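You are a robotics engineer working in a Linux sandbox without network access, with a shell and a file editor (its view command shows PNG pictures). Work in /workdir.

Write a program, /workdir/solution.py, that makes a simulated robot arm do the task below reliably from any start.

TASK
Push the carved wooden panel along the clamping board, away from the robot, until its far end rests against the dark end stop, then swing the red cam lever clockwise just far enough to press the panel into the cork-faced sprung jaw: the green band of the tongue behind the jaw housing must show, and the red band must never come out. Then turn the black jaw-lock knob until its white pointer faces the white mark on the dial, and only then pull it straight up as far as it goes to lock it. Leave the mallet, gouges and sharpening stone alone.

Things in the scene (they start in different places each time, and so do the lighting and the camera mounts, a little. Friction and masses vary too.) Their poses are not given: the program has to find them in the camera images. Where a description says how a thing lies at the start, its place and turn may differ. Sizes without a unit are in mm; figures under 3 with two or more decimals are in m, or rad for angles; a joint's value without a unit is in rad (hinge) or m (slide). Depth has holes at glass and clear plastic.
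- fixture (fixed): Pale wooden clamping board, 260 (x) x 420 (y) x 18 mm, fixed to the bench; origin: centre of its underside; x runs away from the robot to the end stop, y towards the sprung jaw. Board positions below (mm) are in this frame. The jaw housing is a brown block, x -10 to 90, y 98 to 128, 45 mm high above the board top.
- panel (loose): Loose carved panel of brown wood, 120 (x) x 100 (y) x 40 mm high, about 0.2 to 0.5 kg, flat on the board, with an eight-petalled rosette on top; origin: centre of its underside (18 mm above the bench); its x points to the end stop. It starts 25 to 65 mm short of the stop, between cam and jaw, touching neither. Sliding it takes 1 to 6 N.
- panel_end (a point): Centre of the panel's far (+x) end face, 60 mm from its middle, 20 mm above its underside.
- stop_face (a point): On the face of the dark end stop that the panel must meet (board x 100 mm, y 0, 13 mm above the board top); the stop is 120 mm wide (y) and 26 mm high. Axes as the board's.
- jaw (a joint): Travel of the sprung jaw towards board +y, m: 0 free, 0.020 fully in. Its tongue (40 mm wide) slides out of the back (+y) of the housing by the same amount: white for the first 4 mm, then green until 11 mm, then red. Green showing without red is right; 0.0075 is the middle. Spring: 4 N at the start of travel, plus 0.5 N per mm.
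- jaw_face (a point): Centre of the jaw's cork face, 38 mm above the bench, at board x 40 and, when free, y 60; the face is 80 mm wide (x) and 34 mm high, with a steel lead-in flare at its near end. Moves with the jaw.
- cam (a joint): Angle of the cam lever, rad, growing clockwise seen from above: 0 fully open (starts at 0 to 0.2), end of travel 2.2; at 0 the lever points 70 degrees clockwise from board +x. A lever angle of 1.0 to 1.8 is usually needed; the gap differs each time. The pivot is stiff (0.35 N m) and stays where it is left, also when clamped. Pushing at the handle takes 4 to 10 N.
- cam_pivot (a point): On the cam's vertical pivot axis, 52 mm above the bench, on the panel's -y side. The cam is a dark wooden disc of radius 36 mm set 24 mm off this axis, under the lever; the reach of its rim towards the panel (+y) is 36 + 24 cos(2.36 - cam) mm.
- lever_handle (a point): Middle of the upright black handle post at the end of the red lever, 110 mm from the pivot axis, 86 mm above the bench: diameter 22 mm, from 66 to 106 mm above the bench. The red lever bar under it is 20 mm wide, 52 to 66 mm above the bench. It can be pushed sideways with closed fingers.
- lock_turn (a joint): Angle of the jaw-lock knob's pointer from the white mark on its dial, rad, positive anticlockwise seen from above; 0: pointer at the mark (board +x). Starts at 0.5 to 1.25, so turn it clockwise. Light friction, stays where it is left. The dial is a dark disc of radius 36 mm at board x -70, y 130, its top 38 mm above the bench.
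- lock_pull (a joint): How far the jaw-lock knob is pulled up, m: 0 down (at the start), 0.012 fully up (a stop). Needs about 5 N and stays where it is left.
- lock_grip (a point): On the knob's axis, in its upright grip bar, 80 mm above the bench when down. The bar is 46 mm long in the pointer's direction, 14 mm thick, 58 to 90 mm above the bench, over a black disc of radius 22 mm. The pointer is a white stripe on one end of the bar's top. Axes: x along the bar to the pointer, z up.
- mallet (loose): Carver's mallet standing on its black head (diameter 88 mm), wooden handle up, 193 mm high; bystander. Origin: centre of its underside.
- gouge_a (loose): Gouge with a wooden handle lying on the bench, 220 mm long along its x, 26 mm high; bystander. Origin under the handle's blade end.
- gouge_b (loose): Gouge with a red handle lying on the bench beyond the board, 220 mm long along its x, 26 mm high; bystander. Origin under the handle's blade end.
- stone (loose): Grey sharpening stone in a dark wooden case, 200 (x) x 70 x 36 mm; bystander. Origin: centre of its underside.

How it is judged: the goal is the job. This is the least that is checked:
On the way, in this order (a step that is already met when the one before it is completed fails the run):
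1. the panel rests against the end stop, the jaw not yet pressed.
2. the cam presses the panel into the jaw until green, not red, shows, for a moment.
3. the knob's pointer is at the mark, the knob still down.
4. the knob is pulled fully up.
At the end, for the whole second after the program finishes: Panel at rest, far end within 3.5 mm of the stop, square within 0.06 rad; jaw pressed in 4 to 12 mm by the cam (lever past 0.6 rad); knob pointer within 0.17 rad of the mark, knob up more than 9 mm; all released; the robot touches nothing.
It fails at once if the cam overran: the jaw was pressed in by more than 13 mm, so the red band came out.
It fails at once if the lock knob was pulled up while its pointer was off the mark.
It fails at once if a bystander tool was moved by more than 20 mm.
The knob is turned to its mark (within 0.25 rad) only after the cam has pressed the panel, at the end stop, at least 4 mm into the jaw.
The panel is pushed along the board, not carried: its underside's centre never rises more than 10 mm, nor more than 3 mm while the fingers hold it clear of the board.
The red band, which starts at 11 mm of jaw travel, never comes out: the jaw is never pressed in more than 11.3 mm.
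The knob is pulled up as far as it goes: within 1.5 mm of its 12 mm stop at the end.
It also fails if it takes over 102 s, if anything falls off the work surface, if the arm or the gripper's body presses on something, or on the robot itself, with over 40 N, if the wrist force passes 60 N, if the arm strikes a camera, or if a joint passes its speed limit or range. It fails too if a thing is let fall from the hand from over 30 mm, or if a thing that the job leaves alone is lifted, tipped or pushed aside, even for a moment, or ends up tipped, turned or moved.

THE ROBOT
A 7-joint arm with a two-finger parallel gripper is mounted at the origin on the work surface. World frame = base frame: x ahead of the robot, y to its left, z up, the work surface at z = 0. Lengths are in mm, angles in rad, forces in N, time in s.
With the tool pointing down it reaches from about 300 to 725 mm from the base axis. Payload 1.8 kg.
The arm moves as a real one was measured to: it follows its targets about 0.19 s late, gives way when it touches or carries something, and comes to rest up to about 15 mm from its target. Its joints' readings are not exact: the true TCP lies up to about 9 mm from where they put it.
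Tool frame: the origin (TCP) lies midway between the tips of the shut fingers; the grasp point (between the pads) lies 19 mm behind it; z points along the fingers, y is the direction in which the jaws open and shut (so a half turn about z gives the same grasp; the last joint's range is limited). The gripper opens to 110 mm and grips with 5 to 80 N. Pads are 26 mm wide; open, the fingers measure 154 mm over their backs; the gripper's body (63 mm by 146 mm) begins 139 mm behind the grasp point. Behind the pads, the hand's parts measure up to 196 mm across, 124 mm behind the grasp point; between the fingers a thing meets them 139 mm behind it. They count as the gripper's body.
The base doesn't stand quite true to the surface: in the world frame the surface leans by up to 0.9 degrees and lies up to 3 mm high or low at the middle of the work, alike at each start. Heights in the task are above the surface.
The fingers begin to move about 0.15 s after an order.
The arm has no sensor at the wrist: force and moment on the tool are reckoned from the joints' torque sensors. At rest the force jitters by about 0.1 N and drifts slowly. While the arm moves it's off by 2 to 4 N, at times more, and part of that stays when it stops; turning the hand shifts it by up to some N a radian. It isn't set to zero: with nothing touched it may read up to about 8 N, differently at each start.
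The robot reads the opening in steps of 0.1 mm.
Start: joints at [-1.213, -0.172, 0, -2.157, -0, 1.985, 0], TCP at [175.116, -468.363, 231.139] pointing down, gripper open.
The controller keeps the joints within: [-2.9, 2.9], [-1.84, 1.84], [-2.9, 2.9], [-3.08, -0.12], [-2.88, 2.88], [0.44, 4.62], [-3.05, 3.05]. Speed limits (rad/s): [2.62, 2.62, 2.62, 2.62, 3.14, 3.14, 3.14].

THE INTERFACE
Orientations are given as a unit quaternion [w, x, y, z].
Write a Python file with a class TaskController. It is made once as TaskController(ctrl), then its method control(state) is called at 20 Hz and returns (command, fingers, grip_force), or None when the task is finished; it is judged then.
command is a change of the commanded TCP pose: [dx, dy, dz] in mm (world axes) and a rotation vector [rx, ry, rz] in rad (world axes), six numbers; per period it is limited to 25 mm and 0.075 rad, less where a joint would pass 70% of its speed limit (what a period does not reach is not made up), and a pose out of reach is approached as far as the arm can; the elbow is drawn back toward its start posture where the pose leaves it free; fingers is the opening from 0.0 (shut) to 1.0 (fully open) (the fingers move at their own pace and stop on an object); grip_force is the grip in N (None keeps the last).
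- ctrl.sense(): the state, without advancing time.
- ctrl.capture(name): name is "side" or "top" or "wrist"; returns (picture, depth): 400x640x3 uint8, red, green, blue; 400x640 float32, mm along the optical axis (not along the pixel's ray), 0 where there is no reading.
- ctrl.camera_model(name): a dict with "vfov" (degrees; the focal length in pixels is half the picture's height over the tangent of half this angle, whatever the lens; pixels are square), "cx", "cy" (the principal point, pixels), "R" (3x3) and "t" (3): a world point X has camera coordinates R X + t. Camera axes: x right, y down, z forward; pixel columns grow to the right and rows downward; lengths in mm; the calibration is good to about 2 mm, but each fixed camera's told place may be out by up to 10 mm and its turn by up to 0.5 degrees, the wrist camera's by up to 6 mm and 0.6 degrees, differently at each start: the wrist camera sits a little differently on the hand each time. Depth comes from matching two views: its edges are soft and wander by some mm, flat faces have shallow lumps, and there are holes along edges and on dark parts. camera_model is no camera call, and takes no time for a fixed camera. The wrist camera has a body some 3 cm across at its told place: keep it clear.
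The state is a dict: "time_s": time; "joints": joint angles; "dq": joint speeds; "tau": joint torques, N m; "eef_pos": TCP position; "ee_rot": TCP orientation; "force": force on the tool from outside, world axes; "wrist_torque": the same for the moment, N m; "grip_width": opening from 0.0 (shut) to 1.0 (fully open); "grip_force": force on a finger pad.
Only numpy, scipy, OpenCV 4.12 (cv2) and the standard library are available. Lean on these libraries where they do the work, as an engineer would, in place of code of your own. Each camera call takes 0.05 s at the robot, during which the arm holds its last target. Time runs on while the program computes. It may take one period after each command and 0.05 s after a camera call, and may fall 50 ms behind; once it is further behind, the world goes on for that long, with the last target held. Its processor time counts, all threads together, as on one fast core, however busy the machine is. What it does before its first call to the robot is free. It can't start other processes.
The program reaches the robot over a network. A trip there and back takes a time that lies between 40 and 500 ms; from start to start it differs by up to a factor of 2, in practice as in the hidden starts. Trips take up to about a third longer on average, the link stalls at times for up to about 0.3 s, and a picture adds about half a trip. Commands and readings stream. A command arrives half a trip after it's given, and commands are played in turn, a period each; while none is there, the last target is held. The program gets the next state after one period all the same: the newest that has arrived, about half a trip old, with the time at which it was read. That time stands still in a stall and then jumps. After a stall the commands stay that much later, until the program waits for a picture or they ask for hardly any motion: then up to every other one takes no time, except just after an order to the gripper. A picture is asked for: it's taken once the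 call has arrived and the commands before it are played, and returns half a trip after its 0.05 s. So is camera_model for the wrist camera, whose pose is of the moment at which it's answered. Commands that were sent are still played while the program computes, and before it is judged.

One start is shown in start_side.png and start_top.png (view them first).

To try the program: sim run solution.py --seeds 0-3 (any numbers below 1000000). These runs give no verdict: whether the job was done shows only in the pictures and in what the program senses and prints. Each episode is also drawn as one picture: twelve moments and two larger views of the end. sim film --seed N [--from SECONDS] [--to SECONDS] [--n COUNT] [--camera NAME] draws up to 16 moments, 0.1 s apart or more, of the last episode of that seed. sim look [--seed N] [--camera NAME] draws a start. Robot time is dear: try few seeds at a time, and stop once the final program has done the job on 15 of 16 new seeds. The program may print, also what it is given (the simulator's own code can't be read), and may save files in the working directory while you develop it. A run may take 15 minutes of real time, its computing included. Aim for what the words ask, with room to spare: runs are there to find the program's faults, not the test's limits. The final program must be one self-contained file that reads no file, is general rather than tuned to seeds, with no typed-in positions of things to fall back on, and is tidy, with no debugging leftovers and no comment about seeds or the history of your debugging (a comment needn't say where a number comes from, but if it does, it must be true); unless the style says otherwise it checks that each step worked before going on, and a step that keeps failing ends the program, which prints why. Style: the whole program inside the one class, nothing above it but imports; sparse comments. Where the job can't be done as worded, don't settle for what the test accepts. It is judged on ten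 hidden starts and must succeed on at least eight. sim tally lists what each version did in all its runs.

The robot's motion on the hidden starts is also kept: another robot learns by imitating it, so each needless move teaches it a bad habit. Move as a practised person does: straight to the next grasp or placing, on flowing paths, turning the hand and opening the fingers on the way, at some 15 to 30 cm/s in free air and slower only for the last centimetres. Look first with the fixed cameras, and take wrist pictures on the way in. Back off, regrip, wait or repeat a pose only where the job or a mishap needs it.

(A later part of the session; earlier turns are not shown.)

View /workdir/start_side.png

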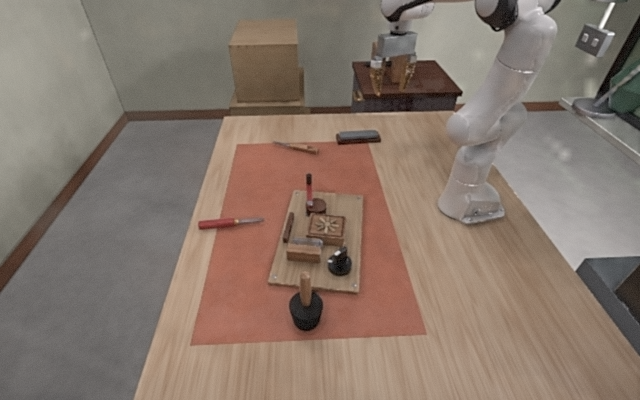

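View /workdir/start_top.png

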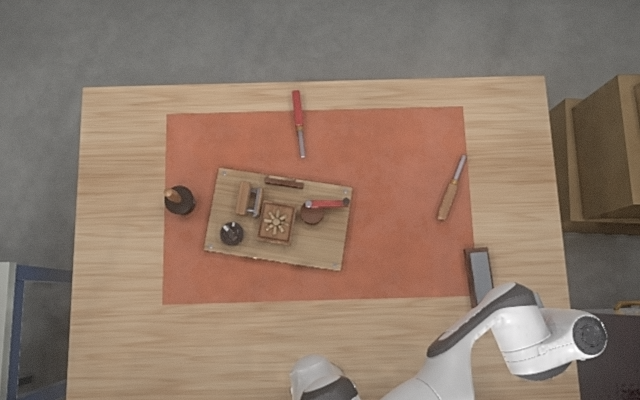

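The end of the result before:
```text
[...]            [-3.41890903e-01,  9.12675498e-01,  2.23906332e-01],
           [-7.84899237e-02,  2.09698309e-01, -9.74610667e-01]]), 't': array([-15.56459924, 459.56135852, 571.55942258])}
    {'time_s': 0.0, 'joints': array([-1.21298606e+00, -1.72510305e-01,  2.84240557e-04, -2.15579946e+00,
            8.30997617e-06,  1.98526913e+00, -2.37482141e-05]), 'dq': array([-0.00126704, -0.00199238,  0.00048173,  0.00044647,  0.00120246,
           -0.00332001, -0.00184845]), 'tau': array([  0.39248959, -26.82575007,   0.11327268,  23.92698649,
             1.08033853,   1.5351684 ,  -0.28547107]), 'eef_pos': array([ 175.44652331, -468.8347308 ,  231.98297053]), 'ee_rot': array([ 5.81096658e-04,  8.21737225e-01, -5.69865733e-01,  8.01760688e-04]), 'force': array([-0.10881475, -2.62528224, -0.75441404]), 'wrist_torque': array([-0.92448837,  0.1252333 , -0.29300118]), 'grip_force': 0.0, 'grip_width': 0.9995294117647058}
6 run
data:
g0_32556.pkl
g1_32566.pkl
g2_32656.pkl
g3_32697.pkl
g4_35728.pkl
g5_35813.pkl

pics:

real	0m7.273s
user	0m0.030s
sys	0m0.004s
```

```bash
cd /workdir; cat > dev/v.py <<'E'
import pickle,glob,numpy as np,cv2
from scipy.spatial.transform import Rotation as Ro
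def cloud(dep,m):
    f=200/np.tan(np.radians(m['vfov'])/2)
    v,u=np.mgrid[:400,:640]
    P=np.stack([(u-m['cx'])/f*dep,(v-m['cy'])/f*dep,dep],-1)
    return (P-m['t'])@m['R']
if __name__=='__main__':
  rows=[]
  for f in sorted(glob.glob('data/g*')):
    d=pickle.load(open(f,'rb'))
    (im,dep),m=d['top']
    P=cloud(dep,m)
    z=np.clip((P[...,2]+10)/120*255,0,255).astype(np.uint8)
    zc=cv2.applyColorMap(z,cv2.COLORMAP_TURBO); zc[dep==0]=0
    c=lambda a:cv2.resize(a[120:310,150:450],None,fx=2.5,fy=2.5,interpolation=cv2.INTER_CUBIC)
    rows.append(np.hstack([c(im[...,::-1]),c(zc)]))
  cv2.imwrite('pics/a.png',np.vstack(rows[:3]));cv2.imwrite('pics/b.png',np.vstack(rows[3:]))
  (im,dep),m=d['wrist']
  cv2.imwrite('pics/w.png',im[...,::-1])
  st=d['st'];R=Ro.from_quat(np.roll(st['ee_rot'],-1)).as_matrix()
  print(R, R.T@(-m['R'].T@m['t']-st['eef_pos']), m['R']@R)
E
python3 dev/v.py
```

View /workdir/pics/a.png

View /workdir/pics/b.png

View /workdir/pics/w.png

```text
[[ 3.50504808e-01 -9.36560703e-01  6.55379060e-04]
 [-9.36558839e-01 -3.50505418e-01 -1.86880939e-03]
 [ 1.97996735e-03  4.12256264e-05 -9.99998039e-01]] [  75.72639274   15.4154918  -222.01520085] [[ 2.98244859e-04  9.99999951e-01  9.99301672e-05]
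 [-9.74165383e-01  3.13107619e-04 -2.25835577e-01]
 [-2.25835597e-01 -2.99942098e-05  9.74165428e-01]]
```

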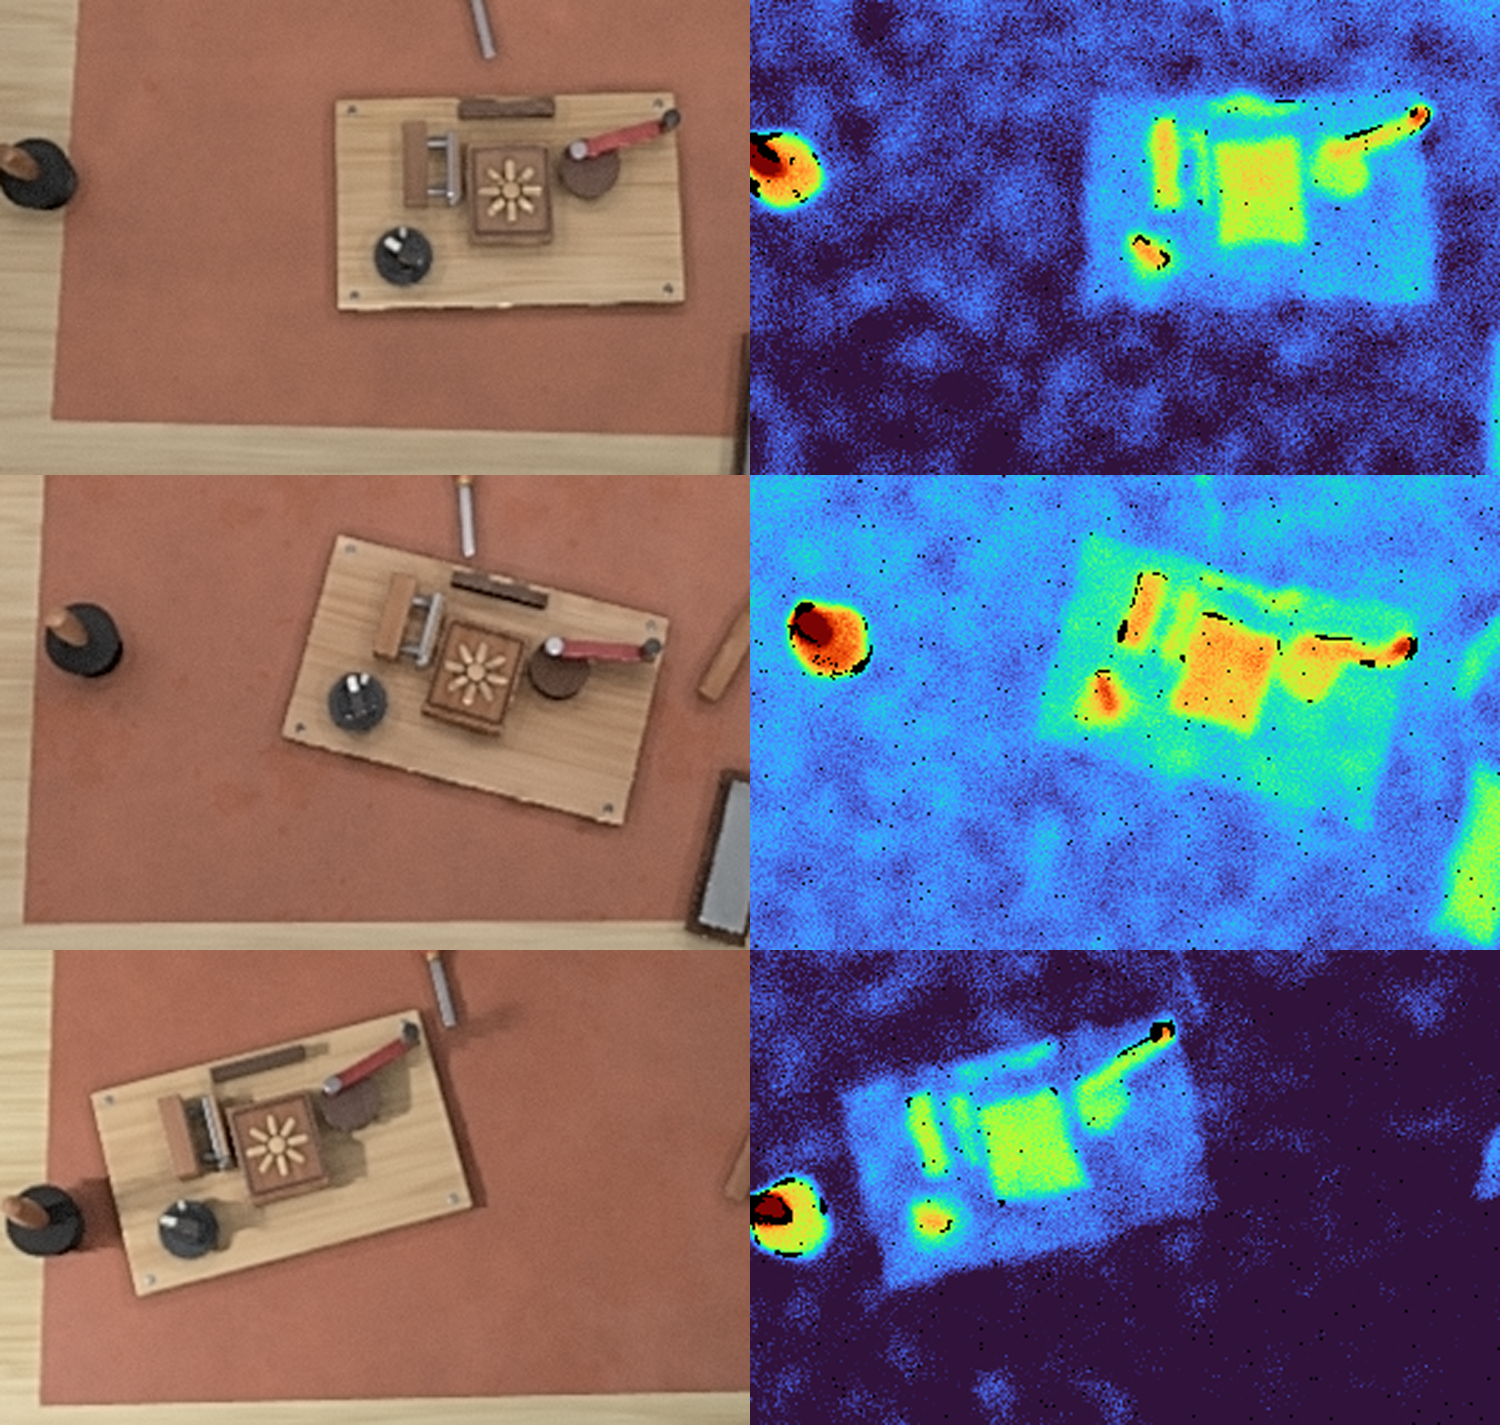

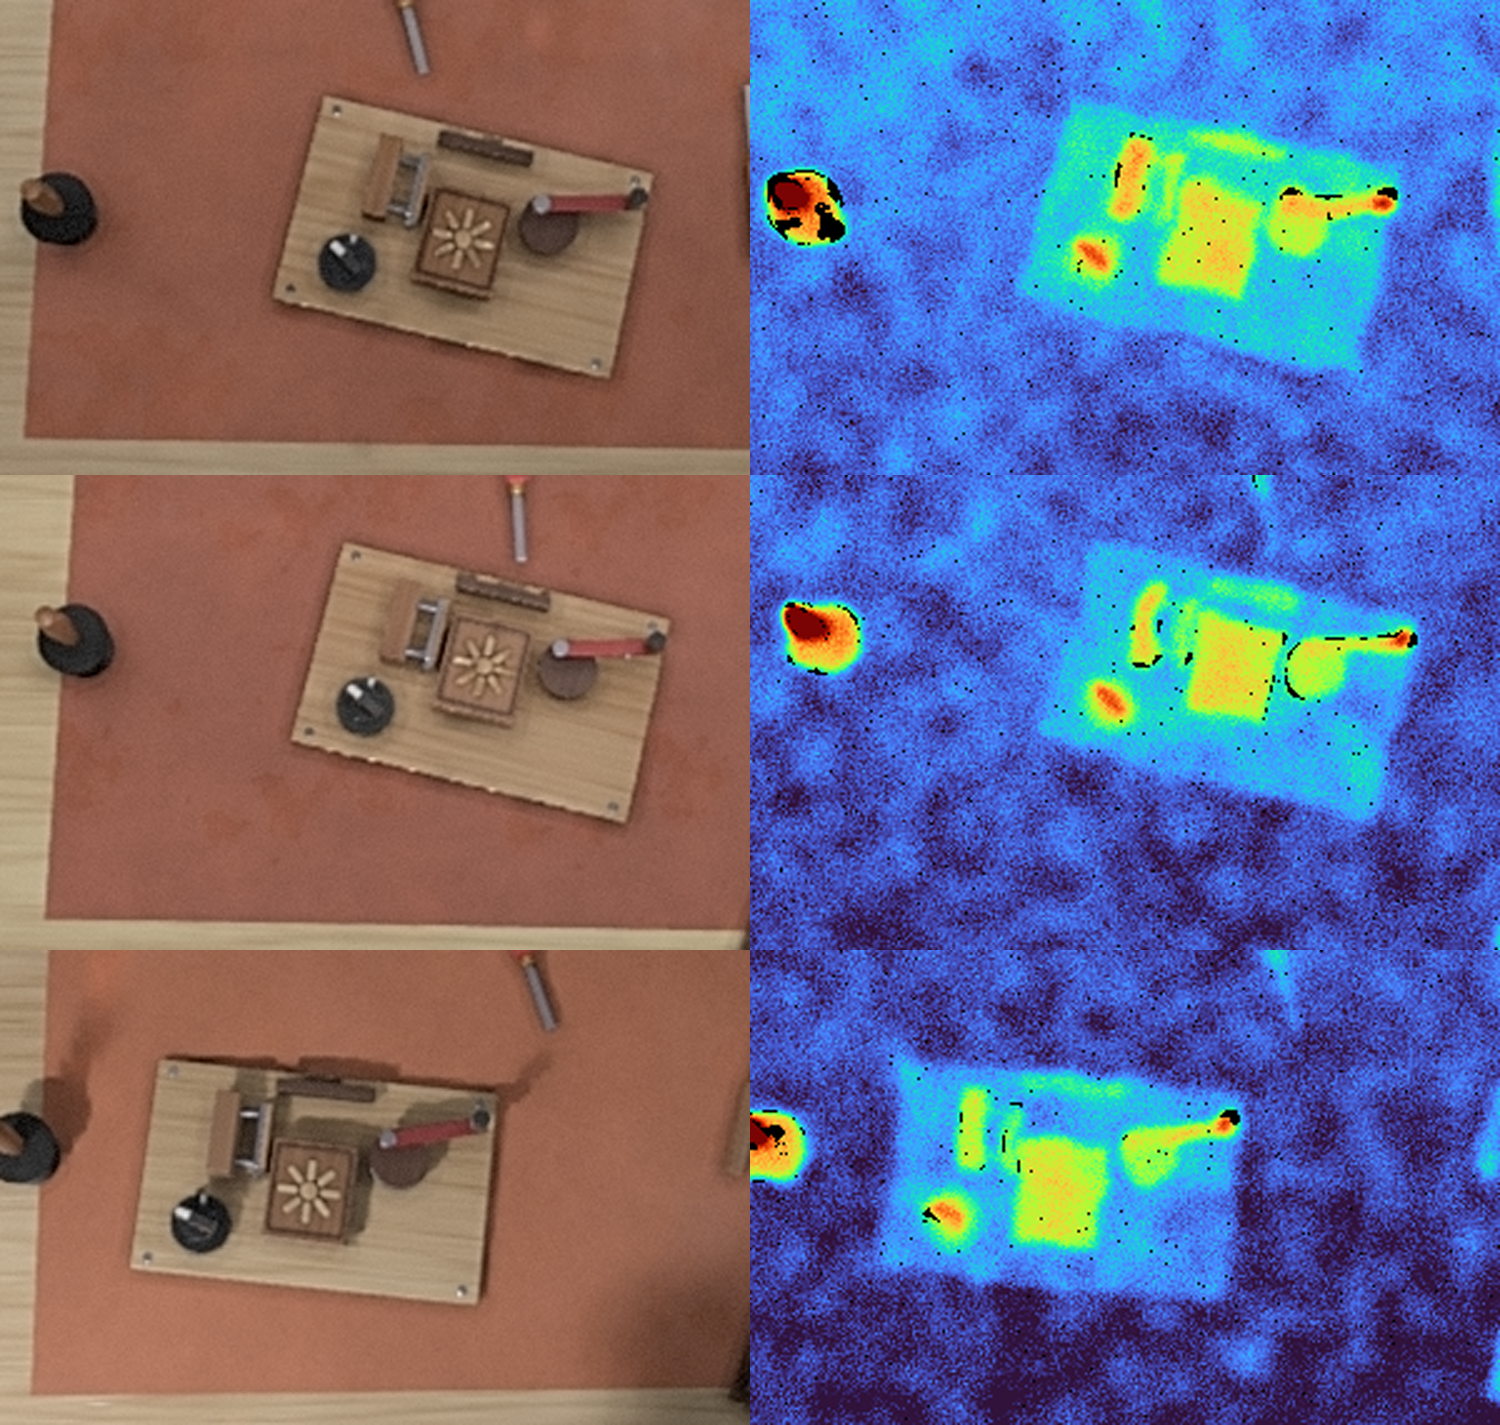

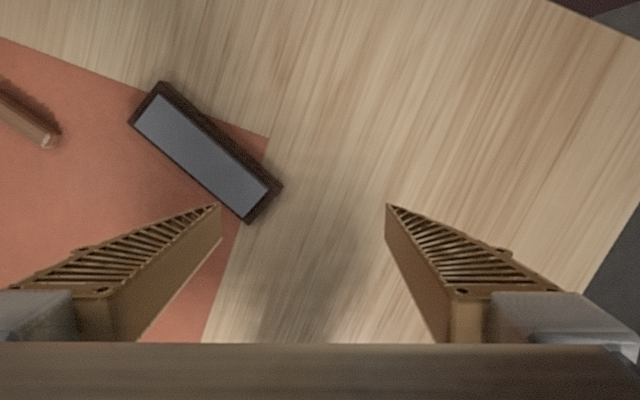

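```bash
cd /workdir; cat > dev/survey.py <<'E'
import numpy as np, pickle, time, os, cv2
from scipy.spatial.transform import Rotation as Ro
class TaskController:
    def __init__(s, ctrl):
        s.c=ctrl; s.g=s.job(); s.log=[]; s.pics=[]; s.f=1.0
    def control(s, st):
        s.st=st
        r=next(s.g,None)
        s.log.append((st,s.p.copy(),s.yaw))
        if r is None:
            pickle.dump((s.log,s.pics,s.b),open('/workdir/data/s_%d_%d.pkl'%(s.b[0],s.b[1]),'wb'))
        return r
    def coarse(s,dep,m):
        f=200/np.tan(np.radians(m['vfov'])/2)
        v,u=np.nonzero(dep); d=dep[v,u]
        P=(np.stack([(u-m['cx'])/f*d,(v-m['cy'])/f*d,d],-1)-m['t'])@m['R']
        P=P[(P[:,0]>200)&(P[:,0]<850)&(abs(P[:,1])<500)&(abs(P[:,2]-40)<90)]
        i=((P[:,0]-200)/5).astype(int)*200+((P[:,1]+500)/5).astype(int)
        n=np.bincount(i,minlength=26000).reshape(130,200).astype('f4');h=np.bincount(i,P[:,2],26000).reshape(130,200).astype('f4')
        H=cv2.GaussianBlur(h,(0,0),.8)/(cv2.GaussianBlur(n,(0,0),.8)+1e-3)
        best=(-1,)
        X,Y=np.mgrid[-34:35,-48:49]*5.
        for a in np.arange(-.5,.51,.025):
            x=X*np.cos(a)+Y*np.sin(a);y=-X*np.sin(a)+Y*np.cos(a)
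            T=np.zeros(X.shape,'f4')
            for x0,x1,y0,y1,z in ((-130,130,-210,210,18),(-10,90,98,128,63),(100,116,-60,60,44),(-65,55,-50,50,58),(0,80,60,75,50)):
                T[(x>x0)&(x<x1)&(y>y0)&(y<y1)]=z
            T[np.hypot(x+70,y-130)<30]=55
            r=cv2.matchTemplate(H,cv2.GaussianBlur(T,(0,0),1),cv2.TM_CCOEFF_NORMED)
            _,v,_,l=cv2.minMaxLoc(r)
            if v>best[0]:best=(v,202.5+(l[1]+34)*5,-497.5+(l[0]+48)*5,a)
        print(best);return np.array(best[1:])
    def move(s,p,yaw,v=200):
        p0=s.p.copy();y0=s.yaw
        n=int(max(np.linalg.norm(p-p0)/v,abs(yaw-y0)/.8,.5)*20)+1
        for k in range(1,n+1):
            u=(1-np.cos(np.pi*k/n))/2
            q=p0+(p-p0)*u;y=y0+(yaw-y0)*u
            c=np.r_[q-s.p,0,0,y-s.yaw];s.p=q;s.yaw=y
            yield c,s.f,20
    def wait(s,n):
        for _ in range(n): yield np.zeros(6),s.f,20
    def snap(s,name='wrist'):
        a=s.c.sense();p=s.c.capture(name);b=s.c.sense();m=s.c.camera_model(name)
        s.pics.append((name,p,m,a,b,s.c.sense()))
        return p,m
    def W(s,x,y,z):
        a=s.b[2];return np.array([s.b[0]+x*np.cos(a)-y*np.sin(a),s.b[1]+x*np.sin(a)+y*np.cos(a),z])
    def job(s):
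        s.p=s.st['eef_pos'].copy();R=Ro.from_quat(np.roll(s.st['ee_rot'],-1)).as_matrix();s.yaw=np.arctan2(R[1,0],R[0,0])
        (im,dep),m=s.snap('top');s.b=s.coarse(dep,m);a=s.b[2]
        s.snap()
        s.f=.3
        for p,y,f in (((-70,0,150),0,.3),((-100,0,100),0,.3),((60,-190,140),0,0),((-50,-140,140),0,.15),((-70,130,135),.8,.45),((-70,130,135),0,.45)):
            s.f=f
            yield from s.move(s.W(*p),a+y)
            yield from s.wait(25)
            s.snap()
E
sim run dev/survey.py --seeds 1-2; ls data pics
```

```text
seed 1: ran (21.38 s, 0.06 s of it while the program computed)
  peaks (forces smoothed over 0.04 s; joint_speed as a share of its limit): {'wrist_N': 1.6, 'joint_speed': 0.36}
  printed:
    (0.8991585373878479, 552.5, 202.5, np.float64(0.22500000000000064))
seed 2: ran (20.89 s, 0.07 s of it while the program computed)
  peaks (forces smoothed over 0.04 s; joint_speed as a share of its limit): {'wrist_N': 1.79, 'joint_speed': 0.36}
  printed:
    (0.8757506012916565, 517.5, -47.5, np.float64(-0.22499999999999976))
seed 1 drawn, picture: /workdir/pics/film_8_1.png
seed 2 drawn, picture: /workdir/pics/film_8_2.png
2 run
data:
g0_32556.pkl
g1_32566.pkl
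g2_32656.pkl
g3_32697.pkl
g4_35728.pkl
g5_35813.pkl
s_517_-47.pkl
s_552_202.pkl

pics:
a.png
b.png
film_8_1.png
film_8_2.png
w.png
```

```bash
cd /workdir; cat > dev/v2.py <<'E'
import pickle,glob,numpy as np,cv2
from scipy.spatial.transform import Rotation as Ro
np.set_printoptions(precision=2,suppress=True,linewidth=200)
for k,f in enumerate(sorted(glob.glob('data/s_*'))):
    log,pics,b=pickle.load(open(f,'rb'))
    ims=[p[1][0][...,::-1] for p in pics[2:]]
    cv2.imwrite('pics/s%d.png'%k,np.vstack([np.hstack(ims[i:i+2]) for i in (0,2,4)]))
    for p in pics: print(p[3]['time_s'],p[4]['time_s'],p[5]['time_s'])
    for i,(st,p,y) in enumerate(log):
        R=Ro.from_quat(np.roll(st['ee_rot'],-1)).as_matrix()
        if i%4==0 and k==0 or i%12==0: print(i,'%.2f'%st['time_s'],p,st['eef_pos']-p,'%.3f'%(np.arctan2(R[1,0],R[0,0])-y),R[:2,2]*100,st['force'],'%.3f'%st['grip_width'])
E
python3 dev/v2.py
```

View /workdir/pics/s0.png

View /workdir/pics/s1.png

```text
0.0 0.275 0.275
0.3333 0.625 0.8
4.7083 5.2 5.425
7.2167 7.5583 7.75
10.3 10.7083 10.875
12.7333 13.1667 13.35
15.9833 16.3417 16.5333
18.8583 19.3333 19.5167
0 0.00 [ 175.7  -468.47  231.92] [-0.24 -0.38  0.07] -0.001 [ 0.07 -0.19] [-0.17 -0.38 -3.72] 1.000
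4 0.97 [ 181.43 -459.33  230.2 ] [-5.99 -9.54  1.8 ] -0.022 [ 0.07 -0.19] [-0.03 -0.42 -3.81] 1.000
8 1.21 [ 194.48 -438.49  226.29] [-18.84 -30.28   5.69] -0.068 [ 0.06 -0.19] [-0.45 -0.36 -3.48] 0.895
12 1.38 [ 214.13 -407.13  220.41] [-35.23 -60.09  11.26] -0.132 [-0.04 -0.16] [ 0.07 -1.52 -3.34] 0.369
16 1.60 [ 239.28 -367.    212.88] [-46.92 -84.69  13.51] -0.185 [-0.82  0.8 ] [-0.96 -2.25 -3.28] 0.300
20 1.81 [ 268.51 -320.34  204.12] [ -57.23 -100.48   16.57] -0.222 [-2.09  1.62] [-0.69 -3.12 -4.77] 0.300
24 2.01 [ 300.2  -269.77  194.63] [ -63.58 -111.81   20.03] -0.249 [-2.52  1.67] [-0.55 -2.   -3.89] 0.300
28 2.21 [ 332.57 -218.11  184.94] [ -66.2  -116.54   21.56] -0.264 [-2.64  1.52] [-0.72 -0.41 -3.86] 0.300
32 2.41 [ 363.81 -168.25  175.59] [ -65.78 -114.69   21.63] -0.262 [-2.67  1.18] [ 0.51 -1.43 -3.64] 0.300
36 2.62 [ 392.17 -122.99  167.1 ] [ -61.27 -104.88   20.25] -0.235 [-2.46  0.68] [ 0.09 -1.72 -3.36] 0.300
40 2.79 [416.07 -84.86 159.94] [-59.12 -98.6   19.72] -0.212 [-2.06  0.19] [ 0.06 -1.13 -3.12] 0.300
44 3.01 [434.16 -55.99 154.52] [-49.53 -77.65  18.63] -0.160 [-1.22 -0.96] [-0.72 -0.61 -3.81] 0.300
48 3.21 [445.43 -38.   151.15] [-40.49 -56.51  12.78] -0.112 [-0.7  -1.58] [-0.62 -0.37 -3.87] 0.300
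52 3.41 [449.26 -31.88 150.  ] [-26.26 -30.56   7.31] -0.059 [-0.38 -0.87] [ 0.15  0.62 -3.75] 0.300
56 3.59 [449.26 -31.88 150.  ] [-13.41  -9.27   3.63] -0.019 [-0.25  0.35] [ 1.24 -0.78 -2.23] 0.300
60 3.80 [449.26 -31.88 150.  ] [-6.06  2.97  0.76] 0.003 [-0.5   1.02] [-0.68  0.43 -2.34] 0.300
64 4.02 [449.26 -31.88 150.  ] [-4.91  3.27  0.16] 0.007 [-0.68  1.18] [-0.74  0.05 -2.91] 0.300
68 4.20 [449.26 -31.88 150.  ] [-4.98  2.22  0.46] 0.006 [-0.67  1.2 ] [-0.35  0.15 -2.14] 0.300
72 4.41 [449.26 -31.88 150.  ] [-5.03  2.46  0.69] 0.007 [-0.67  1.2 ] [ 1.    0.39 -1.84] 0.300
76 4.62 [449.26 -31.88 150.  ] [-5.11  2.69  0.74] 0.007 [-0.71  1.22] [ 1.07  0.73 -1.61] 0.300
80 5.51 [444.22 -30.73 141.37] [-0.09  1.84  9.19] 0.007 [-0.76  1.3 ] [ 0.95  0.59 -1.47] 0.300
84 5.71 [428.57 -27.15 114.61] [15.57 -1.74 35.96] 0.007 [-0.75  1.3 ] [ 1.07  0.55 -1.41] 0.300
88 5.92 [420.02 -25.19 100.  ] [24.53 -2.95 47.  ] 0.007 [-0.49  1.4 ] [-0.2   0.62 -0.51] 0.300
92 6.08 [420.02 -25.19 100.  ] [18.61 -1.06 30.86] 0.006 [-0.34  1.43] [ 0.4   1.03 -2.55] 0.300
96 6.30 [420.02 -25.19 100.  ] [1.74 2.7  2.94] 0.007 [-1.38  1.48] [ 1.29 -1.62 -5.1 ] 0.300
100 6.51 [420.02 -25.19 100.  ] [-1.26  3.27 -0.76] 0.007 [-1.55  1.52] [-0.32 -0.34 -4.03] 0.300
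104 6.72 [420.02 -25.19 100.  ] [-0.73  2.81 -0.38] 0.006 [-1.37  1.52] [-0.2   0.18 -4.28] 0.300
108 6.92 [420.02 -25.19 100.  ] [-0.66  2.78 -0.17] 0.006 [-1.34  1.5 ] [ 0.06  0.3  -4.19] 0.300
112 7.10 [420.02 -25.19 100.  ] [-0.62  2.8  -0.01] 0.006 [-1.32  1.48] [-0.4   0.13 -4.16] 0.300
116 7.83 [423.71 -32.37 101.3 ] [-4.17 10.02 -0.92] 0.006 [-1.26  1.46] [-0.68  0.5  -4.31] 0.300
120 8.06 [439.15 -62.4  106.74] [-19.62  40.    -6.36] 0.006 [-1.26  1.45] [-0.67  0.94 -4.13] 0.300
124 8.23 [ 463.22 -109.21  115.21] [-43.36  82.67 -14.52] 0.003 [-1.11  1.23] [-1.55  1.74 -4.4 ] 0.030
128 8.46 [ 490.4  -162.08  124.79] [-59.61 114.09 -17.51] -0.010 [0.42 0.68] [ 0.77  1.82 -4.84] 0.004
132 8.65 [ 514.47 -208.89  133.26] [-58.82 120.89 -15.75] -0.014 [2.9  0.36] [-0.01  1.16 -3.34] 0.004
136 8.83 [ 529.91 -238.92  138.7 ] [-49.71 101.69 -11.65] -0.017 [3.61 0.23] [-0.45  1.24 -2.7 ] 0.004
140 9.05 [ 533.6 -246.1  140. ] [-26.68  52.84  -3.59] -0.017 [ 3.38 -0.23] [ 0.04  0.63 -3.33] 0.004
144 9.25 [ 533.6 -246.1  140. ] [-8.02 15.52  0.52] -0.016 [ 2.77 -0.83] [ 0.71  0.27 -4.82] 0.004
148 9.44 [ 533.6 -246.1  140. ] [ 1.63  0.86 -0.15] -0.014 [ 2.26 -1.02] [-0.67 -0.38 -3.18] 0.004
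152 9.60 [ 533.6 -246.1  140. ] [ 3.62 -0.13 -1.49] -0.013 [ 1.97 -0.97] [-1.67 -0.09 -3.03] 0.004
156 9.82 [ 533.6 -246.1  140. ] [ 3.74  0.44 -1.44] -0.012 [ 1.88 -0.91] [-1.83  0.19 -2.87] 0.004
160 10.05 [ 533.6 -246.1  140. ] [ 4.11  1.08 -1.34] -0.011 [ 1.9  -0.88] [-1.46 -0.26 -3.36] 0.004
164 10.22 [ 533.6 -246.1  140. ] [ 4.16  1.22 -1.37] -0.011 [ 1.92 -0.83] [-1.2  -0.38 -3.91] 0.004
168 11.03 [ 512.85 -230.27  140.  ] [ 25.04 -14.34  -1.4 ] -0.011 [ 1.98 -0.68] [-0.96 -0.61 -3.89] 0.004
172 11.22 [ 468.53 -196.46  140.  ] [ 69.33 -48.08  -1.41] -0.011 [ 1.97 -0.67] [-0.99 -0.86 -3.68] 0.004
176 11.41 [ 438.92 -173.88  140.  ] [ 94.36 -65.53  -3.48] -0.007 [ 1.31 -0.23] [ 1.45 -1.76 -2.74] 0.145
180 11.63 [ 437.53 -172.82  140.  ] [ 56.69 -35.29  -7.02] 0.006 [-1.54  1.74] [ 1.1  -0.05 -4.64] 0.150
184 11.83 [ 437.53 -172.82  140.  ] [17.72 -5.87 -2.47] 0.009 [-2.24  2.27] [-0.32  1.48 -3.8 ] 0.150
188 12.03 [ 437.53 -172.82  140.  ] [3.16 2.49 1.32] 0.009 [-1.36  1.93] [ 1.48 -0.42 -3.63] 0.150
192 12.20 [ 437.53 -172.82  140.  ] [2.21 2.85 0.89] 0.009 [-1.08  1.82] [ 1.35  0.03 -4.53] 0.150
196 12.43 [ 437.53 -172.82  140.  ] [2.23 2.84 0.59] 0.009 [-1.03  1.8 ] [ 1.41 -0.39 -4.28] 0.150
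200 12.57 [ 437.53 -172.82  140.  ] [2.26 2.83 0.61] 0.009 [-1.02  1.79] [ 1.55 -0.25 -4.34] 0.150
204 13.41 [ 438.04 -169.46  139.94] [ 1.75 -0.52  0.67] -0.001 [-1.02  1.79] [ 1.26 -0.55 -4.41] 0.150
208 13.59 [ 441.97 -143.62  139.45] [ -2.17 -26.37   1.16] -0.078 [-1.02  1.79] [ 0.98 -0.71 -4.38] 0.150
212 13.80 [449.06 -97.05 138.58] [ -9.19 -72.44   1.93] -0.216 [-1.05  1.78] [ 1.32 -1.25 -4.47] 0.279
216 13.98 [457.9  -38.99 137.5 ] [ -15.26 -118.52    1.58] -0.360 [-1.41  1.61] [-0.55 -0.67 -5.  ] 0.446
220 14.21 [466.74  19.08 136.42] [ -15.31 -132.      0.39] -0.406 [-2.    0.82] [-0.42  0.37 -4.57] 0.450
224 14.41 [473.82  65.64 135.55] [ -13.88 -122.11    0.8 ] -0.379 [-2.07 -0.36] [ 0.31  0.44 -3.71] 0.450
228 14.59 [477.76  91.49 135.06] [-12.41 -93.62   1.35] -0.296 [-1.49 -1.24] [ 0.24  1.51 -3.53] 0.450
232 14.81 [478.27  94.84 135.  ] [-11.35 -42.81   2.06] -0.142 [-0.6 -1.8] [-1.84  0.53 -3.7 ] 0.450
236 15.01 [478.27  94.84 135.  ] [ -7.93 -11.27   2.47] -0.047 [-0.26 -1.62] [-2.13  2.05 -3.15] 0.450
240 15.18 [478.27  94.84 135.  ] [-5.54 -2.27  1.38] -0.018 [-0.4  -1.36] [-2.84  0.7  -3.62] 0.450
244 15.40 [478.27  94.84 135.  ] [-4.43 -3.03  0.31] -0.013 [-0.64 -1.15] [-0.95  1.22 -2.93] 0.450
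248 15.59 [478.27  94.84 135.  ] [-4.23 -3.5   0.42] -0.013 [-0.64 -1.  ] [-1.63  1.99 -2.37] 0.450
252 15.80 [478.27  94.84 135.  ] [-4.32 -2.77  0.55] -0.012 [-0.64 -0.85] [-1.65  1.87 -3.  ] 0.450
256 15.98 [478.27  94.84 135.  ] [-4.35 -2.37  0.65] -0.007 [-0.65 -0.73] [-1.67  2.2  -2.62] 0.450
260 16.77 [478.27  94.84 135.  ] [-4.41 -1.65  0.84] 0.095 [-0.66 -0.46] [-1.11  1.75 -3.01] 0.450
264 16.94 [478.27  94.84 135.  ] [-4.38 -1.8   0.84] 0.299 [-0.66 -0.44] [-1.24  1.78 -2.77] 0.450
268 17.15 [478.27  94.84 135.  ] [-4.15 -3.01  0.85] 0.517 [-0.67 -0.39] [-1.74  1.86 -4.56] 0.450
272 17.38 [478.27  94.84 135.  ] [-4.1  -3.32  0.82] 0.569 [-0.68 -0.37] [-1.49  1.12 -4.12] 0.450
276 17.57 [478.27  94.84 135.  ] [-4.11 -3.23  0.82] 0.430 [-0.68 -0.37] [-0.68  0.7  -4.04] 0.450
280 17.75 [478.27  94.84 135.  ] [-4.11 -3.23  0.82] 0.239 [-0.68 -0.37] [-0.16  1.62 -4.82] 0.450
284 17.95 [478.27  94.84 135.  ] [-4.13 -3.17  0.81] 0.080 [-0.68 -0.37] [-0.68  0.08 -4.36] 0.450
288 18.17 [478.27  94.84 135.  ] [-4.26 -2.61  0.77] 0.023 [-0.7  -0.34] [ 0.6   0.79 -2.97] 0.450
292 18.38 [478.27  94.84 135.  ] [-4.27 -2.48  0.79] 0.013 [-0.71 -0.25] [ 0.36  1.55 -2.4 ] 0.450
296 18.57 [478.27  94.84 135.  ] [-4.29 -2.39  0.79] 0.012 [-0.73 -0.16] [ 0.13  1.5  -2.62] 0.450
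300 18.77 [478.27  94.84 135.  ] [-4.35 -2.13  0.79] 0.011 [-0.75 -0.07] [ 0.02  1.5  -2.8 ] 0.450
0.0 0.2167 0.2167
0.275 0.525 0.725
5.6417 5.975 6.175
7.975 8.325 8.4917
11.0417 11.4167 11.5833
13.475 13.8 13.9667
16.6167 16.9833 17.15
19.45 19.7917 19.9667
0 0.00 [ 175.59 -468.54  231.95] [-0.14 -0.3   0.04] -0.001 [ 0.07 -0.19] [-0.08 -3.47 -1.06] 1.000
12 1.33 [ 198.99 -418.86  225.73] [-20.33 -48.46   5.95] -0.102 [-0.03 -0.16] [-0.56 -3.95  0.75] 0.348
24 1.94 [ 256.52 -296.7   210.46] [ -43.04 -103.62   11.54] -0.220 [-2.2   1.25] [ 1.08 -2.99 -0.15] 0.300
36 2.54 [ 333.18 -133.93  190.11] [ -53.61 -124.78   16.41] -0.278 [-3.04  1.52] [ 1.5  -1.84 -1.17] 0.300
48 3.15 [408.97  27.01 169.99] [ -53.92 -116.15   17.78] -0.240 [-1.62 -0.52] [ 2.58  0.46 -1.23] 0.300
60 3.73 [464.13 144.13 155.35] [-47.47 -87.26  14.25] -0.182 [ 0.78 -0.54] [ 2.26  1.65 -1.73] 0.300
72 4.33 [484.26 186.88 150.  ] [-20.22 -27.79   6.04] -0.054 [-0.26  0.45] [ 0.3   2.32 -1.44] 0.300
84 4.93 [484.26 186.88 150.  ] [-4.9  -0.04  0.16] 0.005 [-1.03  1.  ] [ 0.97  2.5  -0.15] 0.300
96 5.55 [484.26 186.88 150.  ] [-4.62 -0.    0.82] 0.007 [-0.93  1.05] [1.15 2.83 0.37] 0.300
108 6.66 [455.02 180.19 100.  ] [23.64  7.27 47.34] 0.006 [-1.15  1.17] [2.08 3.69 1.19] 0.300
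120 7.28 [455.02 180.19 100.  ] [-1.85  2.07 -1.16] 0.007 [-2.12  0.91] [ 1.2   2.34 -0.94] 0.300
132 7.88 [455.02 180.19 100.  ] [-1.24  2.04 -0.87] 0.006 [-1.97  1.  ] [ 0.7   2.3  -0.41] 0.300
144 9.00 [530.46 123.32 115.21] [-72.02  52.65 -14.54] -0.003 [-1.45  0.78] [-0.05  4.16 -2.  ] 0.012
156 9.59 [646.93  35.53 138.7 ] [-84.3   62.8  -10.47] -0.018 [2.68 1.41] [ 1.16  3.92 -0.7 ] 0.004
168 10.20 [653.38  30.68 140.  ] [ 0.94 -0.02 -0.29] -0.015 [2.29 0.13] [ 3.04  2.42 -0.85] 0.004
180 10.79 [653.38  30.68 140.  ] [ 3.05  0.18 -0.78] -0.015 [2.05 0.1 ] [ 2.    2.59 -0.85] 0.004
192 11.92 [573.2   47.06 140.  ] [ 83.13 -15.44  -0.8 ] -0.013 [2.03 0.14] [ 2.37  1.98 -1.35] 0.031
204 12.52 [535.    54.87 140.  ] [20.32  1.76 -2.27] 0.010 [-2.33  0.65] [0.39 3.75 0.13] 0.150
216 13.12 [535.    54.87 140.  ] [ 1.75  2.38 -0.03] 0.011 [-1.6   0.66] [ 1.99  2.97 -0.56] 0.150
228 14.22 [526.3   83.1  139.45] [ 10.5  -25.83   0.53] -0.077 [-1.59  0.67] [ 1.93  3.17 -0.67] 0.150
240 14.82 [477.83 240.37 136.42] [  41.62 -115.53   -0.12] -0.384 [-2.01  0.58] [ 1.91  2.27 -0.84] 0.450
252 15.42 [455.26 313.61 135.  ] [  2.61 -32.32   2.32] -0.136 [-1.33  0.59] [-0.15  4.32 -0.41] 0.450
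264 16.02 [455.26 313.61 135.  ] [-5.03 -1.    0.65] -0.020 [-1.1   0.63] [-3.18  4.71 -0.69] 0.450
276 16.62 [455.26 313.61 135.  ] [-4.62 -1.22  0.69] -0.014 [-0.95  0.45] [-2.97  4.71 -0.37] 0.450
288 17.74 [455.26 313.61 135.  ] [-3.14 -3.3   0.58] 0.461 [-0.83  0.25] [-1.43  6.51 -1.37] 0.450
300 18.35 [455.26 313.61 135.  ] [-3.09 -3.35  0.49] 0.140 [-0.7   0.03] [ 0.61  3.83 -0.29] 0.450
312 18.96 [455.26 313.61 135.  ] [-2.76 -3.87  0.43] 0.012 [-0.64 -0.08] [ 1.92  2.09 -1.38] 0.450
```

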